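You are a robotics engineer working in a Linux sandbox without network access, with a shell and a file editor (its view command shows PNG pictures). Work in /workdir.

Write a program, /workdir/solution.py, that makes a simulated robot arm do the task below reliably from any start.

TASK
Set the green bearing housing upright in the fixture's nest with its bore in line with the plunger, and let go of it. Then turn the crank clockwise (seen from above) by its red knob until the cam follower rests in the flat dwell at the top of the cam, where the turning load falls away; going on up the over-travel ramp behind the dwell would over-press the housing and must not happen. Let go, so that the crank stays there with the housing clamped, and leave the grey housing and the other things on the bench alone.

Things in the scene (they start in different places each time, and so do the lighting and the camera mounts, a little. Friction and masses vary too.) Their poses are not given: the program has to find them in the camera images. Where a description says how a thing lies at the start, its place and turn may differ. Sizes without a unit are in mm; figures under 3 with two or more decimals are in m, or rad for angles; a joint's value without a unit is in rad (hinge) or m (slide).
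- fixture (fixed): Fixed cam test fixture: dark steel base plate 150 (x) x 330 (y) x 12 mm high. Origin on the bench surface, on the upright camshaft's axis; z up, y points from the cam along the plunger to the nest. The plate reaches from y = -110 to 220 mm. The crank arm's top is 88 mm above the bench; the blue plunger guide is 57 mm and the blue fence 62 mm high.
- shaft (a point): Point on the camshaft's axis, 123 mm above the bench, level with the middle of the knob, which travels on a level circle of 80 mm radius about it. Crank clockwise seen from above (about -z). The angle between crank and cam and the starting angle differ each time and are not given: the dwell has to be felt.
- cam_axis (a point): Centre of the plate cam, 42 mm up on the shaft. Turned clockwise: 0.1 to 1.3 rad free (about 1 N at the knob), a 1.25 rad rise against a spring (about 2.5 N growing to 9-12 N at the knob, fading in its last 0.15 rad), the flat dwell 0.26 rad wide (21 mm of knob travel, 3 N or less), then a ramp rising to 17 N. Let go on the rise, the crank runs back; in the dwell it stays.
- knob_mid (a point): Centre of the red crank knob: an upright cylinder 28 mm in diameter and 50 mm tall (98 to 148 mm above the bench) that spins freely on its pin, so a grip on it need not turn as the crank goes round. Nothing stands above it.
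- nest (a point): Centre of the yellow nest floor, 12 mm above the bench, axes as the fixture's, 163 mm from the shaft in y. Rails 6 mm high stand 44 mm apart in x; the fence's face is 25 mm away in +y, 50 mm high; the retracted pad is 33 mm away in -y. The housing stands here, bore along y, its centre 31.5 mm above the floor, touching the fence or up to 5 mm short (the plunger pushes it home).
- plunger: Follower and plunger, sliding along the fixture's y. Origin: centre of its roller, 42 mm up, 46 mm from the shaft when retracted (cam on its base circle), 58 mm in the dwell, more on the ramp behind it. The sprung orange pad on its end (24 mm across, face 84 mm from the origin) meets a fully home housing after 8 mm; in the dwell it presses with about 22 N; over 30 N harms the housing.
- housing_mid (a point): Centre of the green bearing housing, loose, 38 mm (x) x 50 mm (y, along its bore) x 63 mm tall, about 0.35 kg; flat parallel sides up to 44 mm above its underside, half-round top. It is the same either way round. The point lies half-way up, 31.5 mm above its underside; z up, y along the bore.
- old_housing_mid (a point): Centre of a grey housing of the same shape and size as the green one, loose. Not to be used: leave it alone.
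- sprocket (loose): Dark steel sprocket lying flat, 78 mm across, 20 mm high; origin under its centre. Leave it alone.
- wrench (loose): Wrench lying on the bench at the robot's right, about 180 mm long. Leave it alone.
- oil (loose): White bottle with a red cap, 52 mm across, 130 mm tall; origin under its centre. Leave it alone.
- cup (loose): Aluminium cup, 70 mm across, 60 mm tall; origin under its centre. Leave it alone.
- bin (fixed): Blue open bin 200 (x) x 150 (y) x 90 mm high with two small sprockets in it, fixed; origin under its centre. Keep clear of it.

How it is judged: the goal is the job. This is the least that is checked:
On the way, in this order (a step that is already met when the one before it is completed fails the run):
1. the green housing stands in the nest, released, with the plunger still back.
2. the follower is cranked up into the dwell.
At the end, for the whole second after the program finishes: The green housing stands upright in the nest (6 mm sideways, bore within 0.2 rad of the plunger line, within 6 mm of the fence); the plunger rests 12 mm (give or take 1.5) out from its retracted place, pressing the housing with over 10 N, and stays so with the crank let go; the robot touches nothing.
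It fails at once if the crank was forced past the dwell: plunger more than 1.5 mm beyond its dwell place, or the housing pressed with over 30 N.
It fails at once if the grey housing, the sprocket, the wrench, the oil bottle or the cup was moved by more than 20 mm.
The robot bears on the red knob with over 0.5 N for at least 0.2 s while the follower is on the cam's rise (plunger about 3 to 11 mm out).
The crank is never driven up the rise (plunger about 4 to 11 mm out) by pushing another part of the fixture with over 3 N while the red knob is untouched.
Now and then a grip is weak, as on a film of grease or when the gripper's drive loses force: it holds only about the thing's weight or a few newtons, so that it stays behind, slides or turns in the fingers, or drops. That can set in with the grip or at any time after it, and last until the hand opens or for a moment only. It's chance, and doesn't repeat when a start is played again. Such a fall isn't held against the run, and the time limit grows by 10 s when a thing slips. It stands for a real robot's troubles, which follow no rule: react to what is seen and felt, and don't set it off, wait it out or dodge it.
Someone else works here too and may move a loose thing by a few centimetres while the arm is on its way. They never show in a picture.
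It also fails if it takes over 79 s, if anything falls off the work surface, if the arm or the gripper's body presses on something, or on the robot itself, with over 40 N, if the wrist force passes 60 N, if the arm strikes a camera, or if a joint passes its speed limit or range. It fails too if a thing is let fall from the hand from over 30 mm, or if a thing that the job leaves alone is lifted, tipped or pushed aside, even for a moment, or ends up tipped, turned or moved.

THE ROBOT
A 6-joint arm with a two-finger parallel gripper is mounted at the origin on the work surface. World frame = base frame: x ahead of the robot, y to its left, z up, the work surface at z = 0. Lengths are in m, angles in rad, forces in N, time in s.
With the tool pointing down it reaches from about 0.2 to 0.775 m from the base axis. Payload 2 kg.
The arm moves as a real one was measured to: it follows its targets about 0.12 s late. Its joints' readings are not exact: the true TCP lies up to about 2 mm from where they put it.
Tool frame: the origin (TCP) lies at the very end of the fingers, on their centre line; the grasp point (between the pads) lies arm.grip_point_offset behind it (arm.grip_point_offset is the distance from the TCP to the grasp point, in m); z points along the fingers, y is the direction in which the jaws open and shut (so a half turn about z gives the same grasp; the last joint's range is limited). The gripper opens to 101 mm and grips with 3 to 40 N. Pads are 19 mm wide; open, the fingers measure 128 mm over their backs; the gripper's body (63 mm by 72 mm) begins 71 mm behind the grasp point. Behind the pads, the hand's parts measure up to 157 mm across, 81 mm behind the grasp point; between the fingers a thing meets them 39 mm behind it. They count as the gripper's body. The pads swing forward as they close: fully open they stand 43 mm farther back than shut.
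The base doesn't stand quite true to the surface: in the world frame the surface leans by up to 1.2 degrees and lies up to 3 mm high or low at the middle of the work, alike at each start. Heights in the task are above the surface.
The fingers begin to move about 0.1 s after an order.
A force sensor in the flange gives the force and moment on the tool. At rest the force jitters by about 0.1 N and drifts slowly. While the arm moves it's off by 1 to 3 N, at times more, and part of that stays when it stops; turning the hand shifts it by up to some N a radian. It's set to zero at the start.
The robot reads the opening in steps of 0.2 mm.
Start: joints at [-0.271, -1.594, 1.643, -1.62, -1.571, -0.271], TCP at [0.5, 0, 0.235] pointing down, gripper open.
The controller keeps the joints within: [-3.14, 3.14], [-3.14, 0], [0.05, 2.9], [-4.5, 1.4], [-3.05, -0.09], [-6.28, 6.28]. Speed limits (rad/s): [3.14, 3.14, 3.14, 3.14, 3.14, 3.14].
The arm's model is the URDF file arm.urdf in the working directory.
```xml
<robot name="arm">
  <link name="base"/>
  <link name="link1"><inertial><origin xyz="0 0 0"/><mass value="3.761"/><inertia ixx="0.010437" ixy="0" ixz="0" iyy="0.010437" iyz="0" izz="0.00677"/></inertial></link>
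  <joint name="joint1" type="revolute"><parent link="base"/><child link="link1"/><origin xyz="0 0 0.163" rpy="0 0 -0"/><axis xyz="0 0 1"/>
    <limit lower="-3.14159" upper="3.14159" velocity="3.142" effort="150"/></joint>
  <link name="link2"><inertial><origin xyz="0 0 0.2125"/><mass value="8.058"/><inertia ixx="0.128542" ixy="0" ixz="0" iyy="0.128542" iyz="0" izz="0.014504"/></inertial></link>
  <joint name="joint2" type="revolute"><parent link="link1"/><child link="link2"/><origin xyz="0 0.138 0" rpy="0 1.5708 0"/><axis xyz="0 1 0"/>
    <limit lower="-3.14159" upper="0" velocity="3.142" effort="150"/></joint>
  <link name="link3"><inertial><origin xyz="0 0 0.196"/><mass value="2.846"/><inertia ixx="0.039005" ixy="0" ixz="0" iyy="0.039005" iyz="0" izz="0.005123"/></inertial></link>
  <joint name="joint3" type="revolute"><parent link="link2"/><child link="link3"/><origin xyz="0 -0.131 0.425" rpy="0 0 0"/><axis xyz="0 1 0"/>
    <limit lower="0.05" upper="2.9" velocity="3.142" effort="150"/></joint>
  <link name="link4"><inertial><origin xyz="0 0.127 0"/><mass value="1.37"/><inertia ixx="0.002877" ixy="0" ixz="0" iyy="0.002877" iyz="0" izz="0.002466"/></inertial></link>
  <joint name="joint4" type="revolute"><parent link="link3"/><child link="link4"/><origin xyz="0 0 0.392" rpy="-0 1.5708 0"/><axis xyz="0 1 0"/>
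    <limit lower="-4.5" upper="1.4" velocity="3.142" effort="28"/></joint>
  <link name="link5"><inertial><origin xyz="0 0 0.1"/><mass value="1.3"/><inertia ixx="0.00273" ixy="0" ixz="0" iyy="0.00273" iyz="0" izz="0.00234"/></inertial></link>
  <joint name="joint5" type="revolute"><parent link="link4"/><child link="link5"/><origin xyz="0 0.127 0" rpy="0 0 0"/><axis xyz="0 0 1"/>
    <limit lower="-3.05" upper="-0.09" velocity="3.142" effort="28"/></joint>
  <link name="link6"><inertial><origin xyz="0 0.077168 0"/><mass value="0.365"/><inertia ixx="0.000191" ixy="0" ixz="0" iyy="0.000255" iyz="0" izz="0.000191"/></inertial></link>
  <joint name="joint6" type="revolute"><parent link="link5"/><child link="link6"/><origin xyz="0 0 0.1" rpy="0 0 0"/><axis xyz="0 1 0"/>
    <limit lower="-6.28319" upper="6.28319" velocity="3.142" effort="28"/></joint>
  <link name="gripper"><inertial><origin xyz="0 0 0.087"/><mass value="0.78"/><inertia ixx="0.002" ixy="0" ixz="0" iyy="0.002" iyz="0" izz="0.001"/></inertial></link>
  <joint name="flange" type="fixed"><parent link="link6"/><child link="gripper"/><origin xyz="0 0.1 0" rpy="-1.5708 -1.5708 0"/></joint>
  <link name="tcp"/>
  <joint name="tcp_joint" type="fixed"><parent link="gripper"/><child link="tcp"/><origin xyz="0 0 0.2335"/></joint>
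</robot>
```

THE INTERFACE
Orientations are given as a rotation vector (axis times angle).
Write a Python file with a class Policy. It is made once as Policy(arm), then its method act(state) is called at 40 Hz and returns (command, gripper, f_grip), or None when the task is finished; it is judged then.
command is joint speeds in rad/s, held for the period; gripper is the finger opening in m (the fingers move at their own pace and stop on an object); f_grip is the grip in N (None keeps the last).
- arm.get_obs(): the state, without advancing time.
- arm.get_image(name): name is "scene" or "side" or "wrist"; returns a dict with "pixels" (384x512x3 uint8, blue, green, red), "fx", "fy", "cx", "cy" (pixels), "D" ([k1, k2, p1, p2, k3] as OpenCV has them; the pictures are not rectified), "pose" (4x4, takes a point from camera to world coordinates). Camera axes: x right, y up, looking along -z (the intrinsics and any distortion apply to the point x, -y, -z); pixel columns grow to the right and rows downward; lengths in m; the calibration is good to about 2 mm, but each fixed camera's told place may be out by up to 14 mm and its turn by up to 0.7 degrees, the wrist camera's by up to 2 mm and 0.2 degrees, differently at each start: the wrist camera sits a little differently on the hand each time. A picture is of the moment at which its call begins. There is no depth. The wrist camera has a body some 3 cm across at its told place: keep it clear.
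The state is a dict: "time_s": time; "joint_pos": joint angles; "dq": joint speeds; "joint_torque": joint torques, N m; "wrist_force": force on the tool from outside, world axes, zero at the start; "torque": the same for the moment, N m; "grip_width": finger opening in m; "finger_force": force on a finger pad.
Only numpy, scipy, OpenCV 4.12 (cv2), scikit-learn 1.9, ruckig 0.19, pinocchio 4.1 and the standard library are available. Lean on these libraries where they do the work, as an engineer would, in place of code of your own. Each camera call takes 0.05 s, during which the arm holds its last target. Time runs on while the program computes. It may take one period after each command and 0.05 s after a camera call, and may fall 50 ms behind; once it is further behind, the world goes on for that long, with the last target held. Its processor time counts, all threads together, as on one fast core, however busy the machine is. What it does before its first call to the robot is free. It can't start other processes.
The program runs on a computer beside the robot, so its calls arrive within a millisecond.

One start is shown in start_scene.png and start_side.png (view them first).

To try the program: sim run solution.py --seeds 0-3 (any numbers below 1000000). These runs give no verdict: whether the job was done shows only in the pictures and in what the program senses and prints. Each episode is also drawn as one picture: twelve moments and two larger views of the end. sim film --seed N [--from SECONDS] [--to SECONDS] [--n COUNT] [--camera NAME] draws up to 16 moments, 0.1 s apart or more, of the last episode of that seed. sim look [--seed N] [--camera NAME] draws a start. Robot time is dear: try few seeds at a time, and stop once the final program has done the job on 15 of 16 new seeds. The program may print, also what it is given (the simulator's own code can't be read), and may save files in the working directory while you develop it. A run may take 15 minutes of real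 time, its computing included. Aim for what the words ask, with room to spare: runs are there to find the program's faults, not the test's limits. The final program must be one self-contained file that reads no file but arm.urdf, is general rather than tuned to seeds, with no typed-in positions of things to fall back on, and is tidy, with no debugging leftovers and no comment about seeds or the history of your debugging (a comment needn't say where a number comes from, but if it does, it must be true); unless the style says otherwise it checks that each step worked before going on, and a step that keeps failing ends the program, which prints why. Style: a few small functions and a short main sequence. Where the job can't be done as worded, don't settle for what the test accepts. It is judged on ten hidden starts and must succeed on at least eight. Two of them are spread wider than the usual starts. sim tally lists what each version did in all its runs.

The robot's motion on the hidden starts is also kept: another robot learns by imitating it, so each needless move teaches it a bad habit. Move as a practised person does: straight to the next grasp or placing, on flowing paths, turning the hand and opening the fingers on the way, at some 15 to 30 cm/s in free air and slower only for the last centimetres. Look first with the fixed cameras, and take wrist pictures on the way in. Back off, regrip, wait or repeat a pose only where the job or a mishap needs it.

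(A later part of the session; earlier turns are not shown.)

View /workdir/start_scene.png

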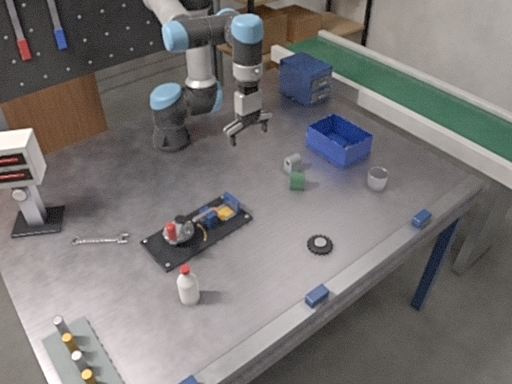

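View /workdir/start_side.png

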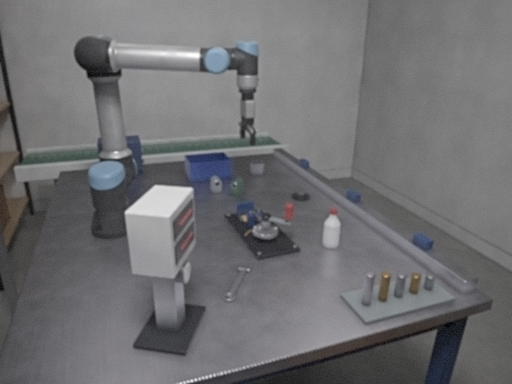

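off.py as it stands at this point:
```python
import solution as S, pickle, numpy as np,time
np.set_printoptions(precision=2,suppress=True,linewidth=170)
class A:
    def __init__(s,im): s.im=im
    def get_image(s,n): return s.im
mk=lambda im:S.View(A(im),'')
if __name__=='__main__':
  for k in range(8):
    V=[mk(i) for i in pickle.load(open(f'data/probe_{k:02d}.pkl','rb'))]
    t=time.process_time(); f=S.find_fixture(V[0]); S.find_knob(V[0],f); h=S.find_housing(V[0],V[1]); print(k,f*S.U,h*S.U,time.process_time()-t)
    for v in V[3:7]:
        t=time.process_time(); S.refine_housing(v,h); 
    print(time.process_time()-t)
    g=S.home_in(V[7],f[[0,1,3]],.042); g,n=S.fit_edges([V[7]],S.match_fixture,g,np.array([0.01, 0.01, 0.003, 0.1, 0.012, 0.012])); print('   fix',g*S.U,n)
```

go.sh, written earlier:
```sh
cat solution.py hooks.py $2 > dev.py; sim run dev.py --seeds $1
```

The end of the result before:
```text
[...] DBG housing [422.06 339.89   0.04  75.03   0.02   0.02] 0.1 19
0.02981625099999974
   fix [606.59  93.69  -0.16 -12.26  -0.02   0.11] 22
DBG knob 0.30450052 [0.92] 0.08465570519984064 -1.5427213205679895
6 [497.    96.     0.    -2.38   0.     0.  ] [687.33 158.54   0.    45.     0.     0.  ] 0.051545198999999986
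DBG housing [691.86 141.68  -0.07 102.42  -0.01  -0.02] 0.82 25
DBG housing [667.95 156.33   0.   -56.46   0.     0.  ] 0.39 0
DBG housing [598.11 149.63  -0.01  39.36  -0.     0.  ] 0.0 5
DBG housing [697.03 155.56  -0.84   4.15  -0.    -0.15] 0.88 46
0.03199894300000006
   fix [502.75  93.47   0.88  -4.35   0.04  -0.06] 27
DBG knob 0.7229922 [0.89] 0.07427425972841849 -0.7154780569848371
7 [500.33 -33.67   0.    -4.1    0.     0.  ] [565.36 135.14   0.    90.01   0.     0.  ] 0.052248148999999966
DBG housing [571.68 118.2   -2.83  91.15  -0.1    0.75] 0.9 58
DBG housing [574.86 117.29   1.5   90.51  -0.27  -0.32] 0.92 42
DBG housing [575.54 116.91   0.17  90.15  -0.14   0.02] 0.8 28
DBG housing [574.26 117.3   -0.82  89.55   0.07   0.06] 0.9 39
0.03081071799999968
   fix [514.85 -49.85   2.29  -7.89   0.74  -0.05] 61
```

```bash
cd /workdir; sed -i 's/agree > 35/agree > 24/' solution.py; bash go.sh 0-1
```

```text
seed 0: ran (17.82 s)
  peaks (forces smoothed over 0.04 s; joint_speed as a share of its limit): {'wrist_N': 12.31, 'joint_speed': 0.65}
  printed:
    0.00 DBG knob 0.36131442 [0.94] 0.0823529966431546 -1.1986223200028383
    0.00 DBG [661.33  98.67   0.   -12.12   0.     0.  ] [466.49 236.91   0.    45.     0.     0.  ]
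    1.68 DBG housing [ 501.78  210.63   -0.87 -212.09   -0.15   -0.35] 0.93 59
    2.85 DBG housing [ 501.34  206.65    0.76 -211.12   -0.73   -0.24] 0.9 64
    5.80 DBG fixture [679.55  87.62   0.98 -14.83   0.66  -1.08] 31 grasp [  0.59  -0.53 -14.59   0.12  -1.06  -0.01] 42
    6.42 DBG fixture [678.79  87.17   2.16 -14.12   0.75   0.27] 83 grasp [  0.26  -0.44 -14.63   0.19  -0.48   0.23] 47
    8.28 DBG touch -3.5816719653209983
    9.07 DBG housing [ 677.73   80.35   15.26 -105.98    0.31   -0.91] 0.84 48
    9.07 DBG seat [  0.46  -6.81  13.14 -91.85   0.07  -0.15]
    10.65 DBG knob 0.6650551 [0.94] 0.08195844540088913 -1.107282356267296
    16.38 DBG knob 0.60490423 [0.93] 0.07939000183583589 -2.7719705713177096
    16.38 DBG end -2.77842810924563 -2.7719705713177096
    log logs/1799214838.69.pkl
seed 1: ran (17.3 s)
  peaks (forces smoothed over 0.04 s; joint_speed as a share of its limit): {'wrist_N': 12.56, 'joint_speed': 0.49}
  printed:
    0.00 DBG knob 0.5570252 [0.92] 0.0780573981571958 -0.8269922557618513
    0.00 DBG [511.33   2.     0.    11.37   0.     0.  ] [486.24 222.92   0.   120.01   0.     0.  ]
    1.25 DBG housing [483.24 225.96  -3.21 -57.69   0.16   0.06] 0.9 63
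    1.93 DBG housing [483.31 225.41  -2.8  -57.72   0.03   0.07] 0.92 69
    4.72 DBG fixture [493.98  12.6    1.96  12.66   0.36   0.29] 43 grasp [  0.94   1.28 -12.03  -0.21  -0.04  -0.22] 48
    5.40 DBG fixture [493.94  12.68   1.85  12.75   0.77   0.36] 74 grasp [  0.81   1.45 -10.9   -0.17   2.02  -0.14] 45
    7.20 DBG touch -1.9558944006304244
    8.03 DBG housing [495.19   7.35  14.02 -79.01   0.46  -0.81] 0.88 54
    8.03 DBG seat [ -0.12  -5.4   12.21 -91.76   0.12  -0.03]
    9.45 DBG knob 0.59758335 [0.94] 0.08224485712266297 -0.9363553209230984
    15.85 DBG knob 0.5561586 [0.94] 0.08092454437410146 3.112816973462475
    15.85 DBG end -3.169411148747354 3.112816973462475
    log logs/1799214838.22.pkl
seed 0 drawn, picture: /workdir/pics/film_12_0.png
seed 1 drawn, picture: /workdir/pics/film_12_1.png
2 run
```

```bash
cd /workdir; cat > plot.py <<'E'
import pickle,sys,cv2,numpy as np,solution as S
from off import mk
COL=[(0,0,220),(0,150,0),(220,0,0),(0,150,200),(150,0,150),(0,0,0)]
def panel(x,ys,title,w=900,h=260):
    im=np.full((h,w,3),255,np.uint8); ys=np.array(ys); lo,hi=ys.min(),ys.max()+1e-9
    X=lambda v:40+(v-x.min())/(np.ptp(x)+1e-9)*(w-50); Y=lambda v:h-20-(v-lo)/(hi-lo)*(h-40)
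    for v in np.linspace(lo,hi,6): cv2.line(im,(40,int(Y(v))),(w,int(Y(v))),(220,)*3); cv2.putText(im,f'{v:.3g}',(0,int(Y(v))),0,.35,(0,0,0))
    st=1 if np.ptp(x)>4 else .2
    for v in np.arange(np.ceil(x.min()/st)*st,x.max(),st): cv2.line(im,(int(X(v)),20),(int(X(v)),h-20),(220,)*3); cv2.putText(im,f'{v:.3g}',(int(X(v)),h-5),0,.35,(0,0,0))
    for y,c in zip(ys,COL): cv2.polylines(im,[np.c_[X(x),Y(y)].astype(np.int32)],0,c,1,cv2.LINE_AA)
    cv2.putText(im,title,(50,14),0,.45,(0,0,0)); return im
if __name__=='__main__':
    cols=[]
    for f in sys.argv[1:]:
        L=pickle.load(open(f,'rb')); T=np.array(L['ticks']); t=T[:,0]; v=np.gradient(T[:,1:5],t,axis=0); C=np.array(L['cr']) if L['cr'] else np.zeros((2,9))
        cols.append(np.vstack([panel(t,[np.hypot(v[:,0],v[:,1]),v[:,2],v[:,3]/10,T[:,3]],'vxy vz w/10 z'),panel(t,T[:,13:16].T,'force'),panel(t,[T[:,16]*1e3,T[:,17]],'width,finger force'),panel(C[:,1],C[:,3:6].T,'load out up vs angle'),panel(C[:,1],[(C[:,6]-.08)*1e3,(C[:,7]-.106)*1e3,C[:,8]*1e3-28],'r z w')]))
    cv2.imwrite('m.png',np.hstack(cols))
    ims=[i['pixels'] for f in sys.argv[1:] for i in pickle.load(open(f,'rb'))['images'] if i['name']=='wrist']; ims+=[ims[0]*0]*3
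    cv2.imwrite('m2.png',np.vstack([np.hstack(ims[i:i+4]) for i in range(0,len(ims)-3,4)]))
E
python3 plot.py logs/*
```

View /workdir/m.png

View /workdir/m2.png

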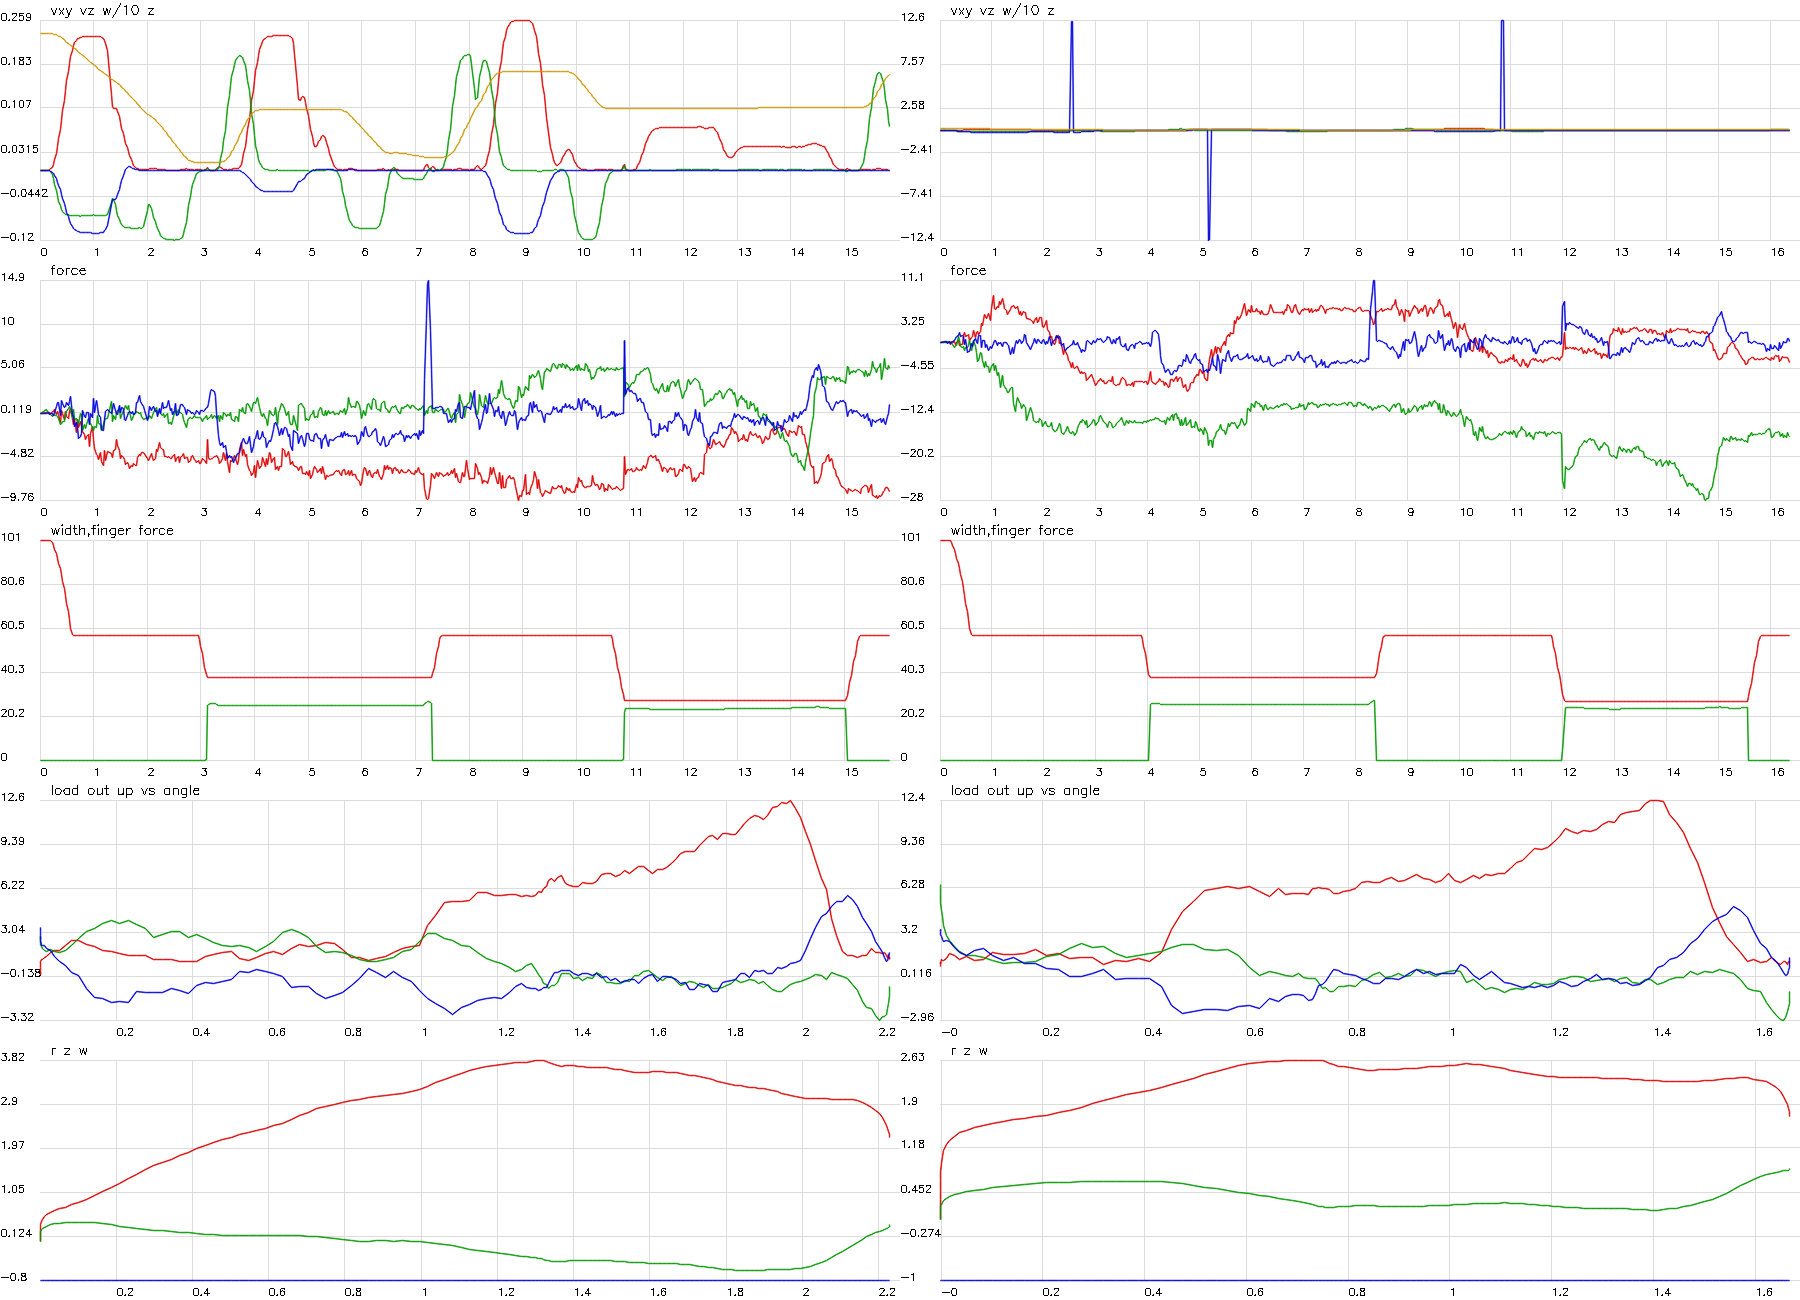

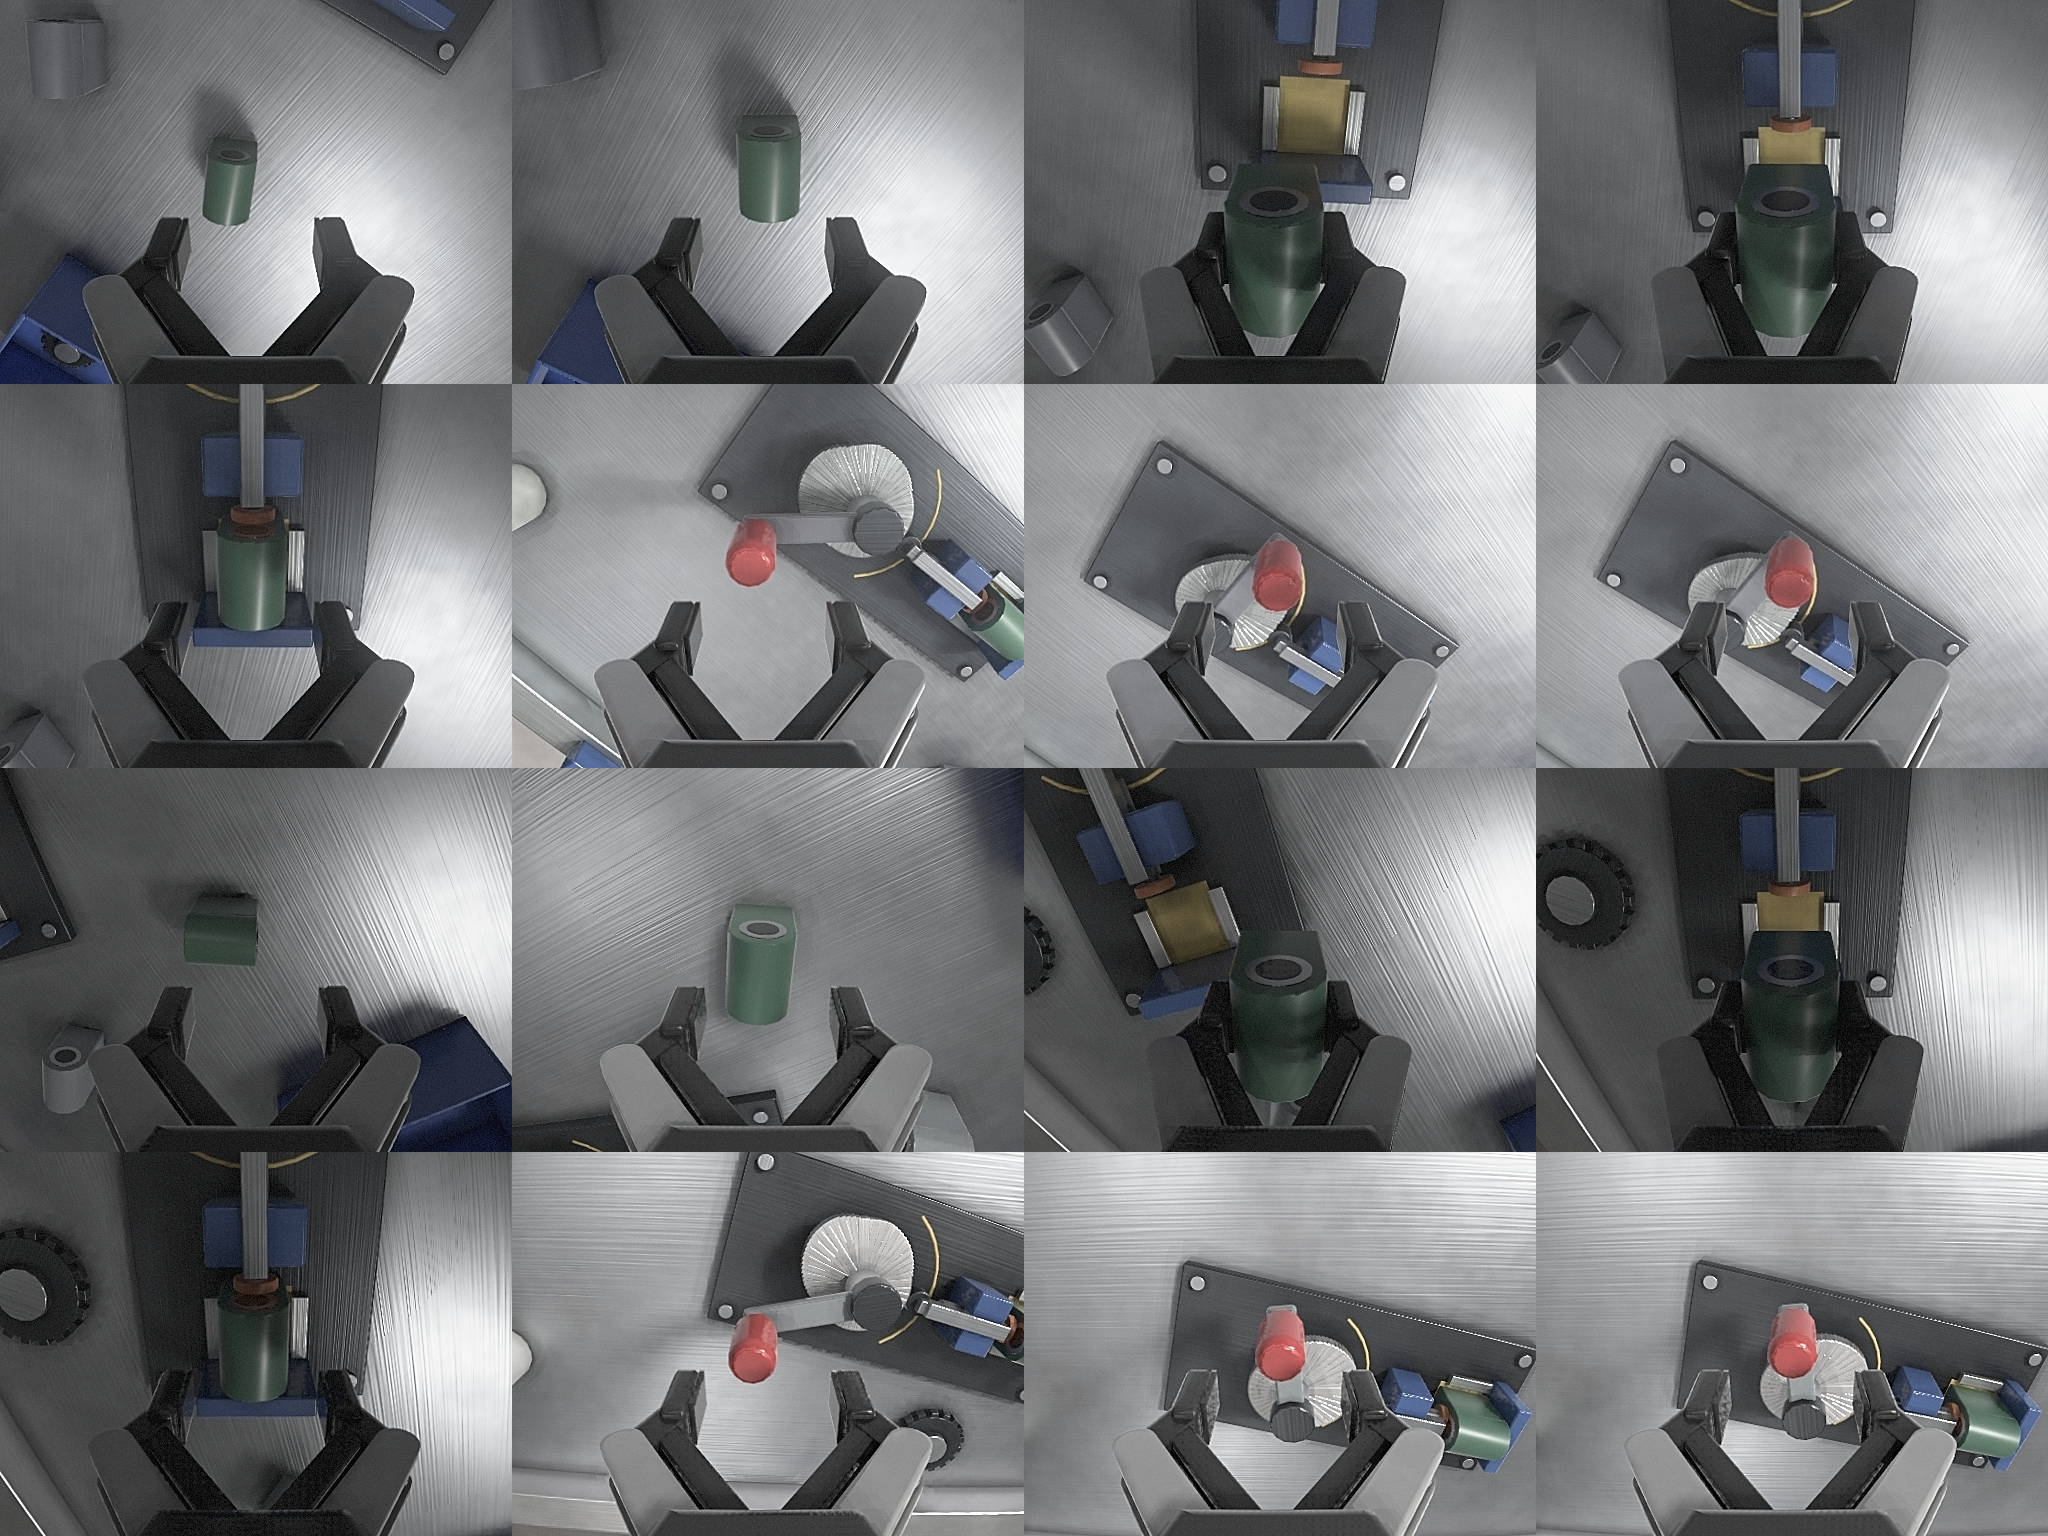

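```bash
cd /workdir; cat > ov.py <<'E'
import pickle,sys,cv2,numpy as np,solution as S,pinocchio as pin
from off import mk
m=pin.buildModelFromUrdf('arm.urdf');d=m.createData()
def hand(im):
    pin.framesForwardKinematics(m,d,np.array(im['st']['joint_pos'])); return d.oMf[m.getFrameId('tcp')].homogeneous@S.FLIP
def ov(im,T,F=None,k=3,size=(480,640)):
    v=mk(im); px=cv2.resize((255*(im['pixels']/255)**.6).astype(np.uint8),None,fx=k,fy=k,interpolation=cv2.INTER_CUBIC); o=(k-1)/2
    q=v.project(S.apply(T,S.HOUSING))*k+o
    cv2.polylines(px,[cv2.convexHull(q.astype(np.int32))],1,(0,0,255)); cv2.polylines(px,[q[13:26].astype(np.int32)],0,(0,0,255))
    for r in(.009,.014):
        for u in v.project(S.apply(T,np.roll(S.RIM,1,axis=1)*r+(.025,0,.044)))*k+o: cv2.circle(px,tuple(u.round().astype(int)),1,(0,255,255),-1)
    if F is not None:
        for u in v.project(S.apply(F,np.r_[S.EDGE,S.grid([-30,-15,0,15,30],[25,37],[62])*.001]))*k+o: cv2.circle(px,tuple(u.round().astype(int)),1,(255,0,255),-1)
    return cv2.getRectSubPix(px,size,tuple(q.mean(0)))
if __name__=='__main__':
  rows=[]
  for f in sys.argv[1:]:
    L=pickle.load(open(f,'rb')); I=[i for i in L['images'] if i['name']=='wrist']; M=[a for t,a in L['msg']]
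    H=[a[1]/S.U for a in M if a[0]=='DBG housing']; X=[a for a in M if a[0]=='DBG fixture']; F=S.frame(X[-1][1]/S.U)
    print(np.linalg.inv(hand(I[3]))@I[3]['pose']*1000)
    rows.append(np.hstack([ov(I[1],S.frame(H[1])),ov(I[2],hand(I[2])@S.frame(X[0][4]/S.U),F),ov(I[3],hand(I[3])@S.frame(X[1][4]/S.U),F),ov(I[4],S.frame(H[2]),F)]))
  cv2.imwrite('m.png',np.vstack(rows))
E
python3 ov.py logs/*
```

View /workdir/m.png

```text
[[   -0.22   906.61   421.97    96.88]
 [-1000.      -0.28     0.06    -2.8 ]
 [    0.18  -421.97   906.61   172.44]
 [    0.       0.       0.    1000.  ]]
[[   -0.23   906.61   421.97    96.88]
 [-1000.      -0.29     0.07    -2.81]
 [    0.19  -421.97   906.61   172.43]
 [    0.       0.       0.    1000.  ]]
```

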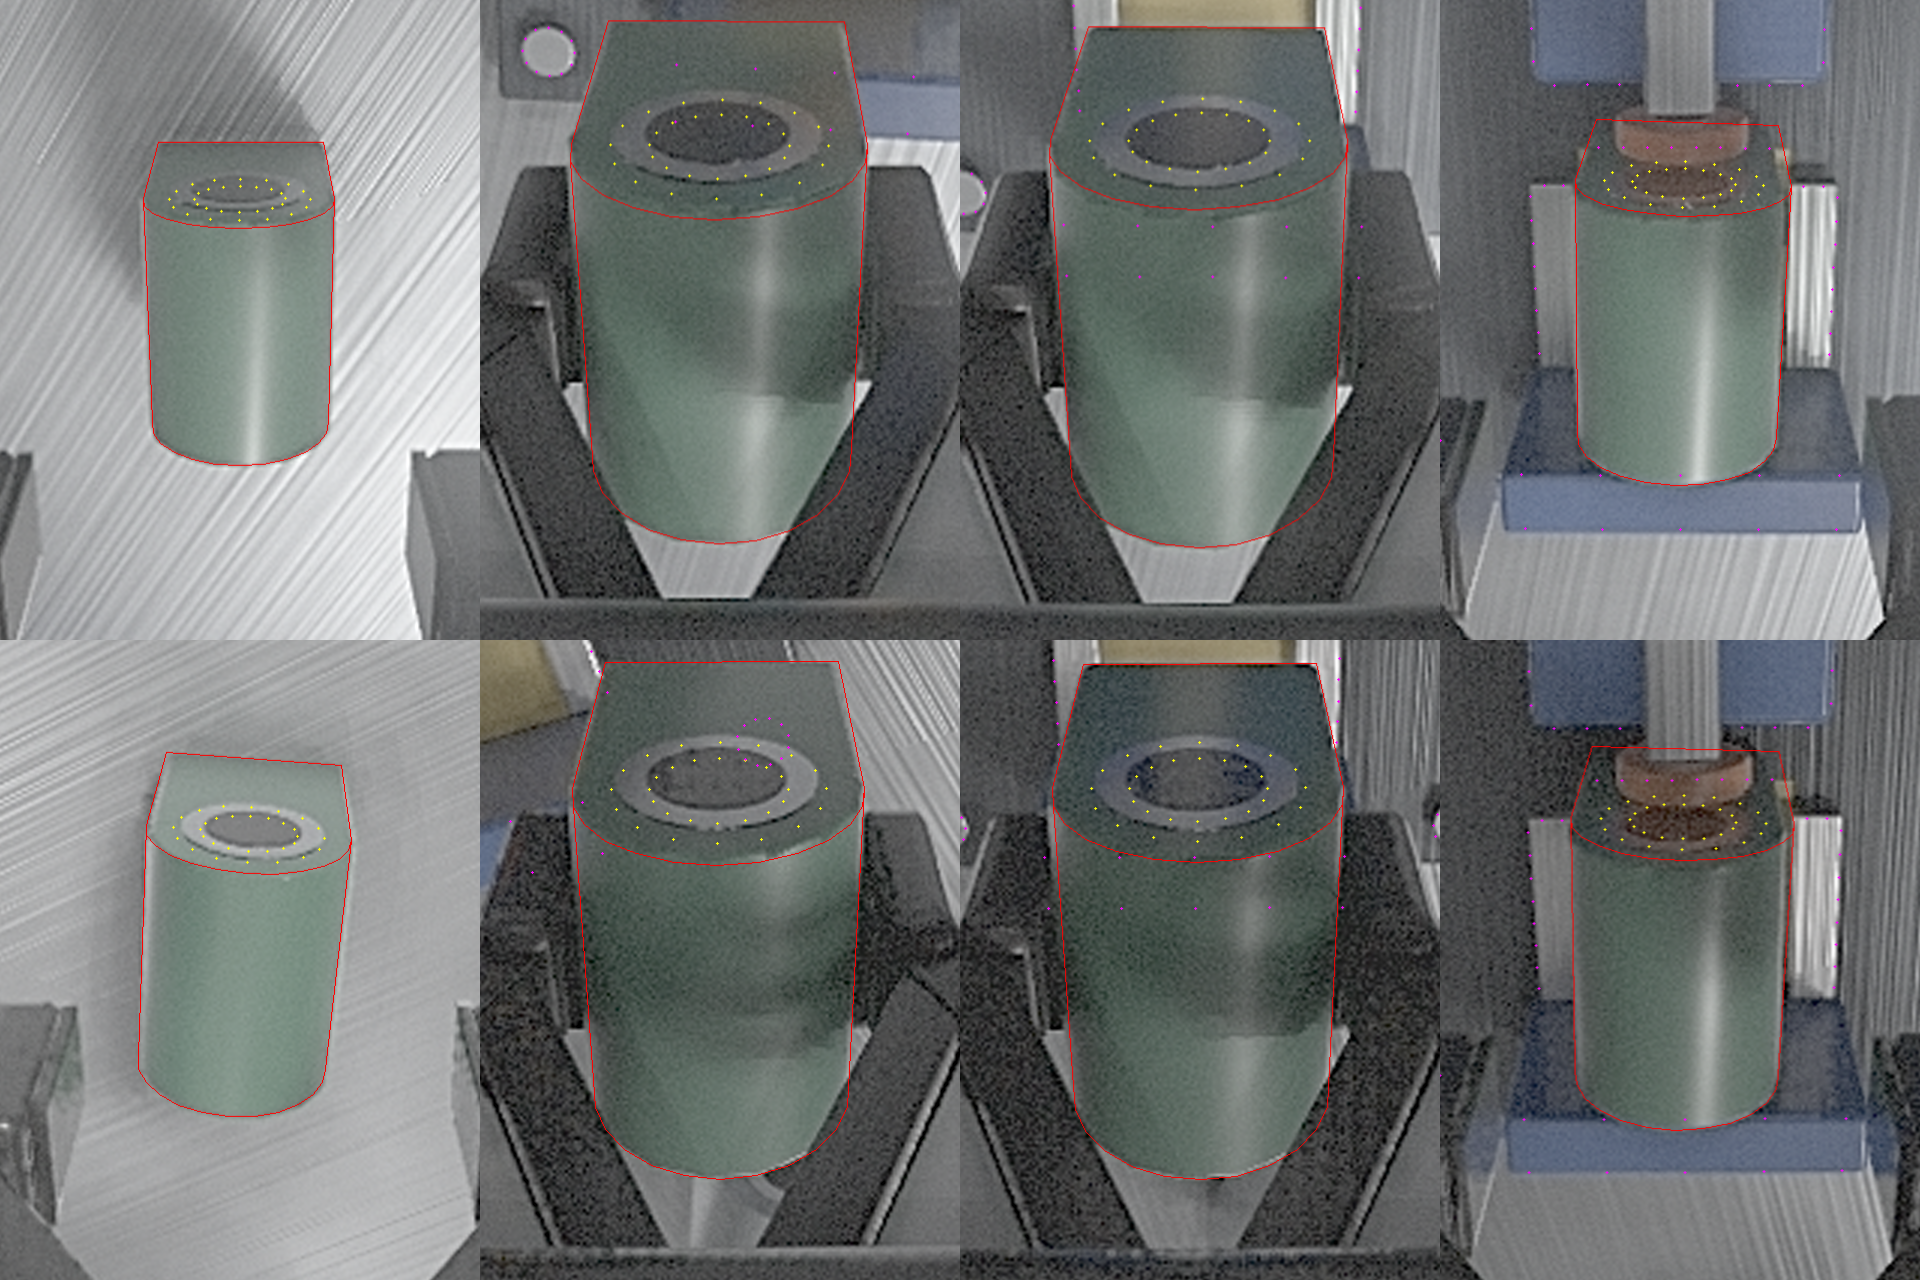

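```bash
cd /workdir; cat > an.py <<'E'
import pickle,sys,cv2,numpy as np,solution as S
from off import mk
from ov import hand
inv=np.linalg.inv;U=S.U
for f in sys.argv[1:]:
    L=pickle.load(open(f,'rb')); I=[i for i in L['images'] if i['name']=='wrist']; M=[a for t,a in L['msg']]; T=np.array(L['ticks'])
    X=[a for a in M if a[0]=='DBG fixture']; F=X[-1][1]/U; G=X[-1][4]/U
    for i in I[2:]:
        p,n=S.fit_edges([mk(i)],S.match_fixture,F,np.array([.01,.01,.003,.1,.003,.003])); print('fix rel',S.pose_of(inv(S.frame(F))@S.frame(p))*U,n, 'hand',S.pose_of(inv(S.frame(F))@hand(i))*U,i['st']['dq'])
    k=np.argmax((T[:,0]>5)&(T[:,18]>.01))
    for j in (k-30,k-8,k,k+6): print(T[j,0],S.pose_of(inv(S.frame(F))@S.frame(T[j,1:7])@S.frame(G))*U,S.pose_of(inv(S.frame(F))@S.frame(T[j,7:13])@S.frame(G))*U)
    p,n=S.fit_edges([mk(I[4])],S.match_housing,S.SEAT,np.array([.003,.003,.0001,.05,.001,.001]),S.frame(F)); print('seat',p*U,n)
E
python3 an.py logs/*
```

```text
fix rel [-0.07 -0.04 -0.01 -0.13 -0.12 -0.06] 44 hand [ 17.76  30.66 102.97 -87.04  -0.38   0.73] [-0.43  0.02 -0.02  0.   -0.   -0.08]
fix rel [ 0.21  0.01  0.18 -0.05  0.1   0.09] 33 hand [ -1.76  -3.08 102.98 -89.95  -0.06   0.63] [ 0.03 -0.04  0.04  0.01  0.01  0.01]
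fix rel [ 0.34  0.05 -1.04 -0.18  0.11  0.12] 36 hand [ -2.2   -1.51  87.62 -89.84  -2.02   0.13] [ 0.   -0.21 -0.34  0.55  0.    0.  ]
fix rel [ 0.63 -1.73 -0.82  0.   -0.09  0.11] 80 hand [  51.64 -214.54  170.09 -142.98    0.34    0.73] [-0.09  0.15 -0.19  0.04  0.01  0.29]
fix rel [ 0.1  -2.01 -0.69 -0.04 -0.01  0.01] 24 hand [ -82.7  -160.59  163.57 -144.79    0.43    0.8 ] [-0.   -0.04 -0.14  0.17  0.   -0.  ]
fix rel [ 0.28 -1.99 -0.7  -0.07 -0.    0.01] 24 hand [ -82.83 -160.47  167.25 -144.79    0.43    0.79] [ 0.   -0.01 -0.03  0.05  0.   -0.  ]
6.45 [ -0.48  -2.76  18.77 -90.01   0.04  -0.07] [ -0.07  -2.97  16.99 -90.01   0.     0.  ]
7.0 [ -0.22  -2.87  12.83 -90.01   0.02  -0.03] [  0.01  -3.01  11.06 -90.01   0.     0.  ]
7.2 [ -0.02  -3.03  10.04 -90.01  -0.    -0.01] [ -0.02  -3.03  10.04 -90.01  -0.    -0.01]
7.35 [  0.11  -3.07  10.01 -90.01  -0.01   0.02] [ -0.02  -3.03  10.04 -90.01  -0.    -0.01]
seat [ -0.09  -5.36  12.   -91.7    0.    -0.  ] 54
fix rel [ 0.74  0.02 -1.41 -0.05  0.   -0.05] 46 hand [ -60.53   20.54  101.63 -107.09   -0.25    0.68] [-0.13  0.24 -0.33  0.08  0.   -1.73]
fix rel [-0.08  0.22  0.63 -0.02 -0.04  0.1 ] 42 hand [ -1.72  -0.4  102.37 -90.44  -0.31   0.13] [-0.03  0.06 -0.09  0.05  0.01  0.07]
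fix rel [-0.2   0.08 -0.62  0.07  0.02  0.21] 35 hand [ -0.09  -2.57  83.37 -90.2    0.48  -0.24] [ 0.   -0.14 -0.31  0.45  0.   -0.  ]
fix rel [ 2.51 -0.99 -2.59 -0.01  0.09 -0.06] 65 hand [  27.54 -229.46  169.25 -163.46    0.66    0.44] [-0.13  0.02 -0.03  0.01 -0.01  0.38]
fix rel [ 2.01 -1.32 -2.38  0.12 -0.01  0.02] 27 hand [ -76.79 -191.78  163.51 -166.09    0.71    0.46] [-0.   -0.03 -0.13  0.16 -0.    0.  ]
fix rel [ 2.06 -1.31 -2.56  0.12 -0.01  0.01] 27 hand [ -76.96 -191.75  167.02 -166.09    0.7     0.45] [ 0.   -0.01 -0.03  0.04  0.    0.  ]
7.525 [ -0.55  -3.07  16.67 -90.01  -0.02  -0.09] [ -0.08  -2.97  17.77 -90.01   0.     0.  ]
8.075 [ -0.27  -3.05  11.3  -90.01  -0.01  -0.05] [  0.03  -3.01   9.7  -90.01   0.     0.  ]
8.275 [ -0.16  -3.04   8.42 -90.01  -0.01  -0.04] [  0.06  -3.02   7.03 -90.01   0.     0.  ]
8.425 [  0.24  -2.98   7.61 -90.01   0.01   0.04] [  0.07  -3.02   7.   -90.01   0.     0.  ]
seat [  0.54  -6.14  12.03 -91.88   0.    -0.  ] 47
```

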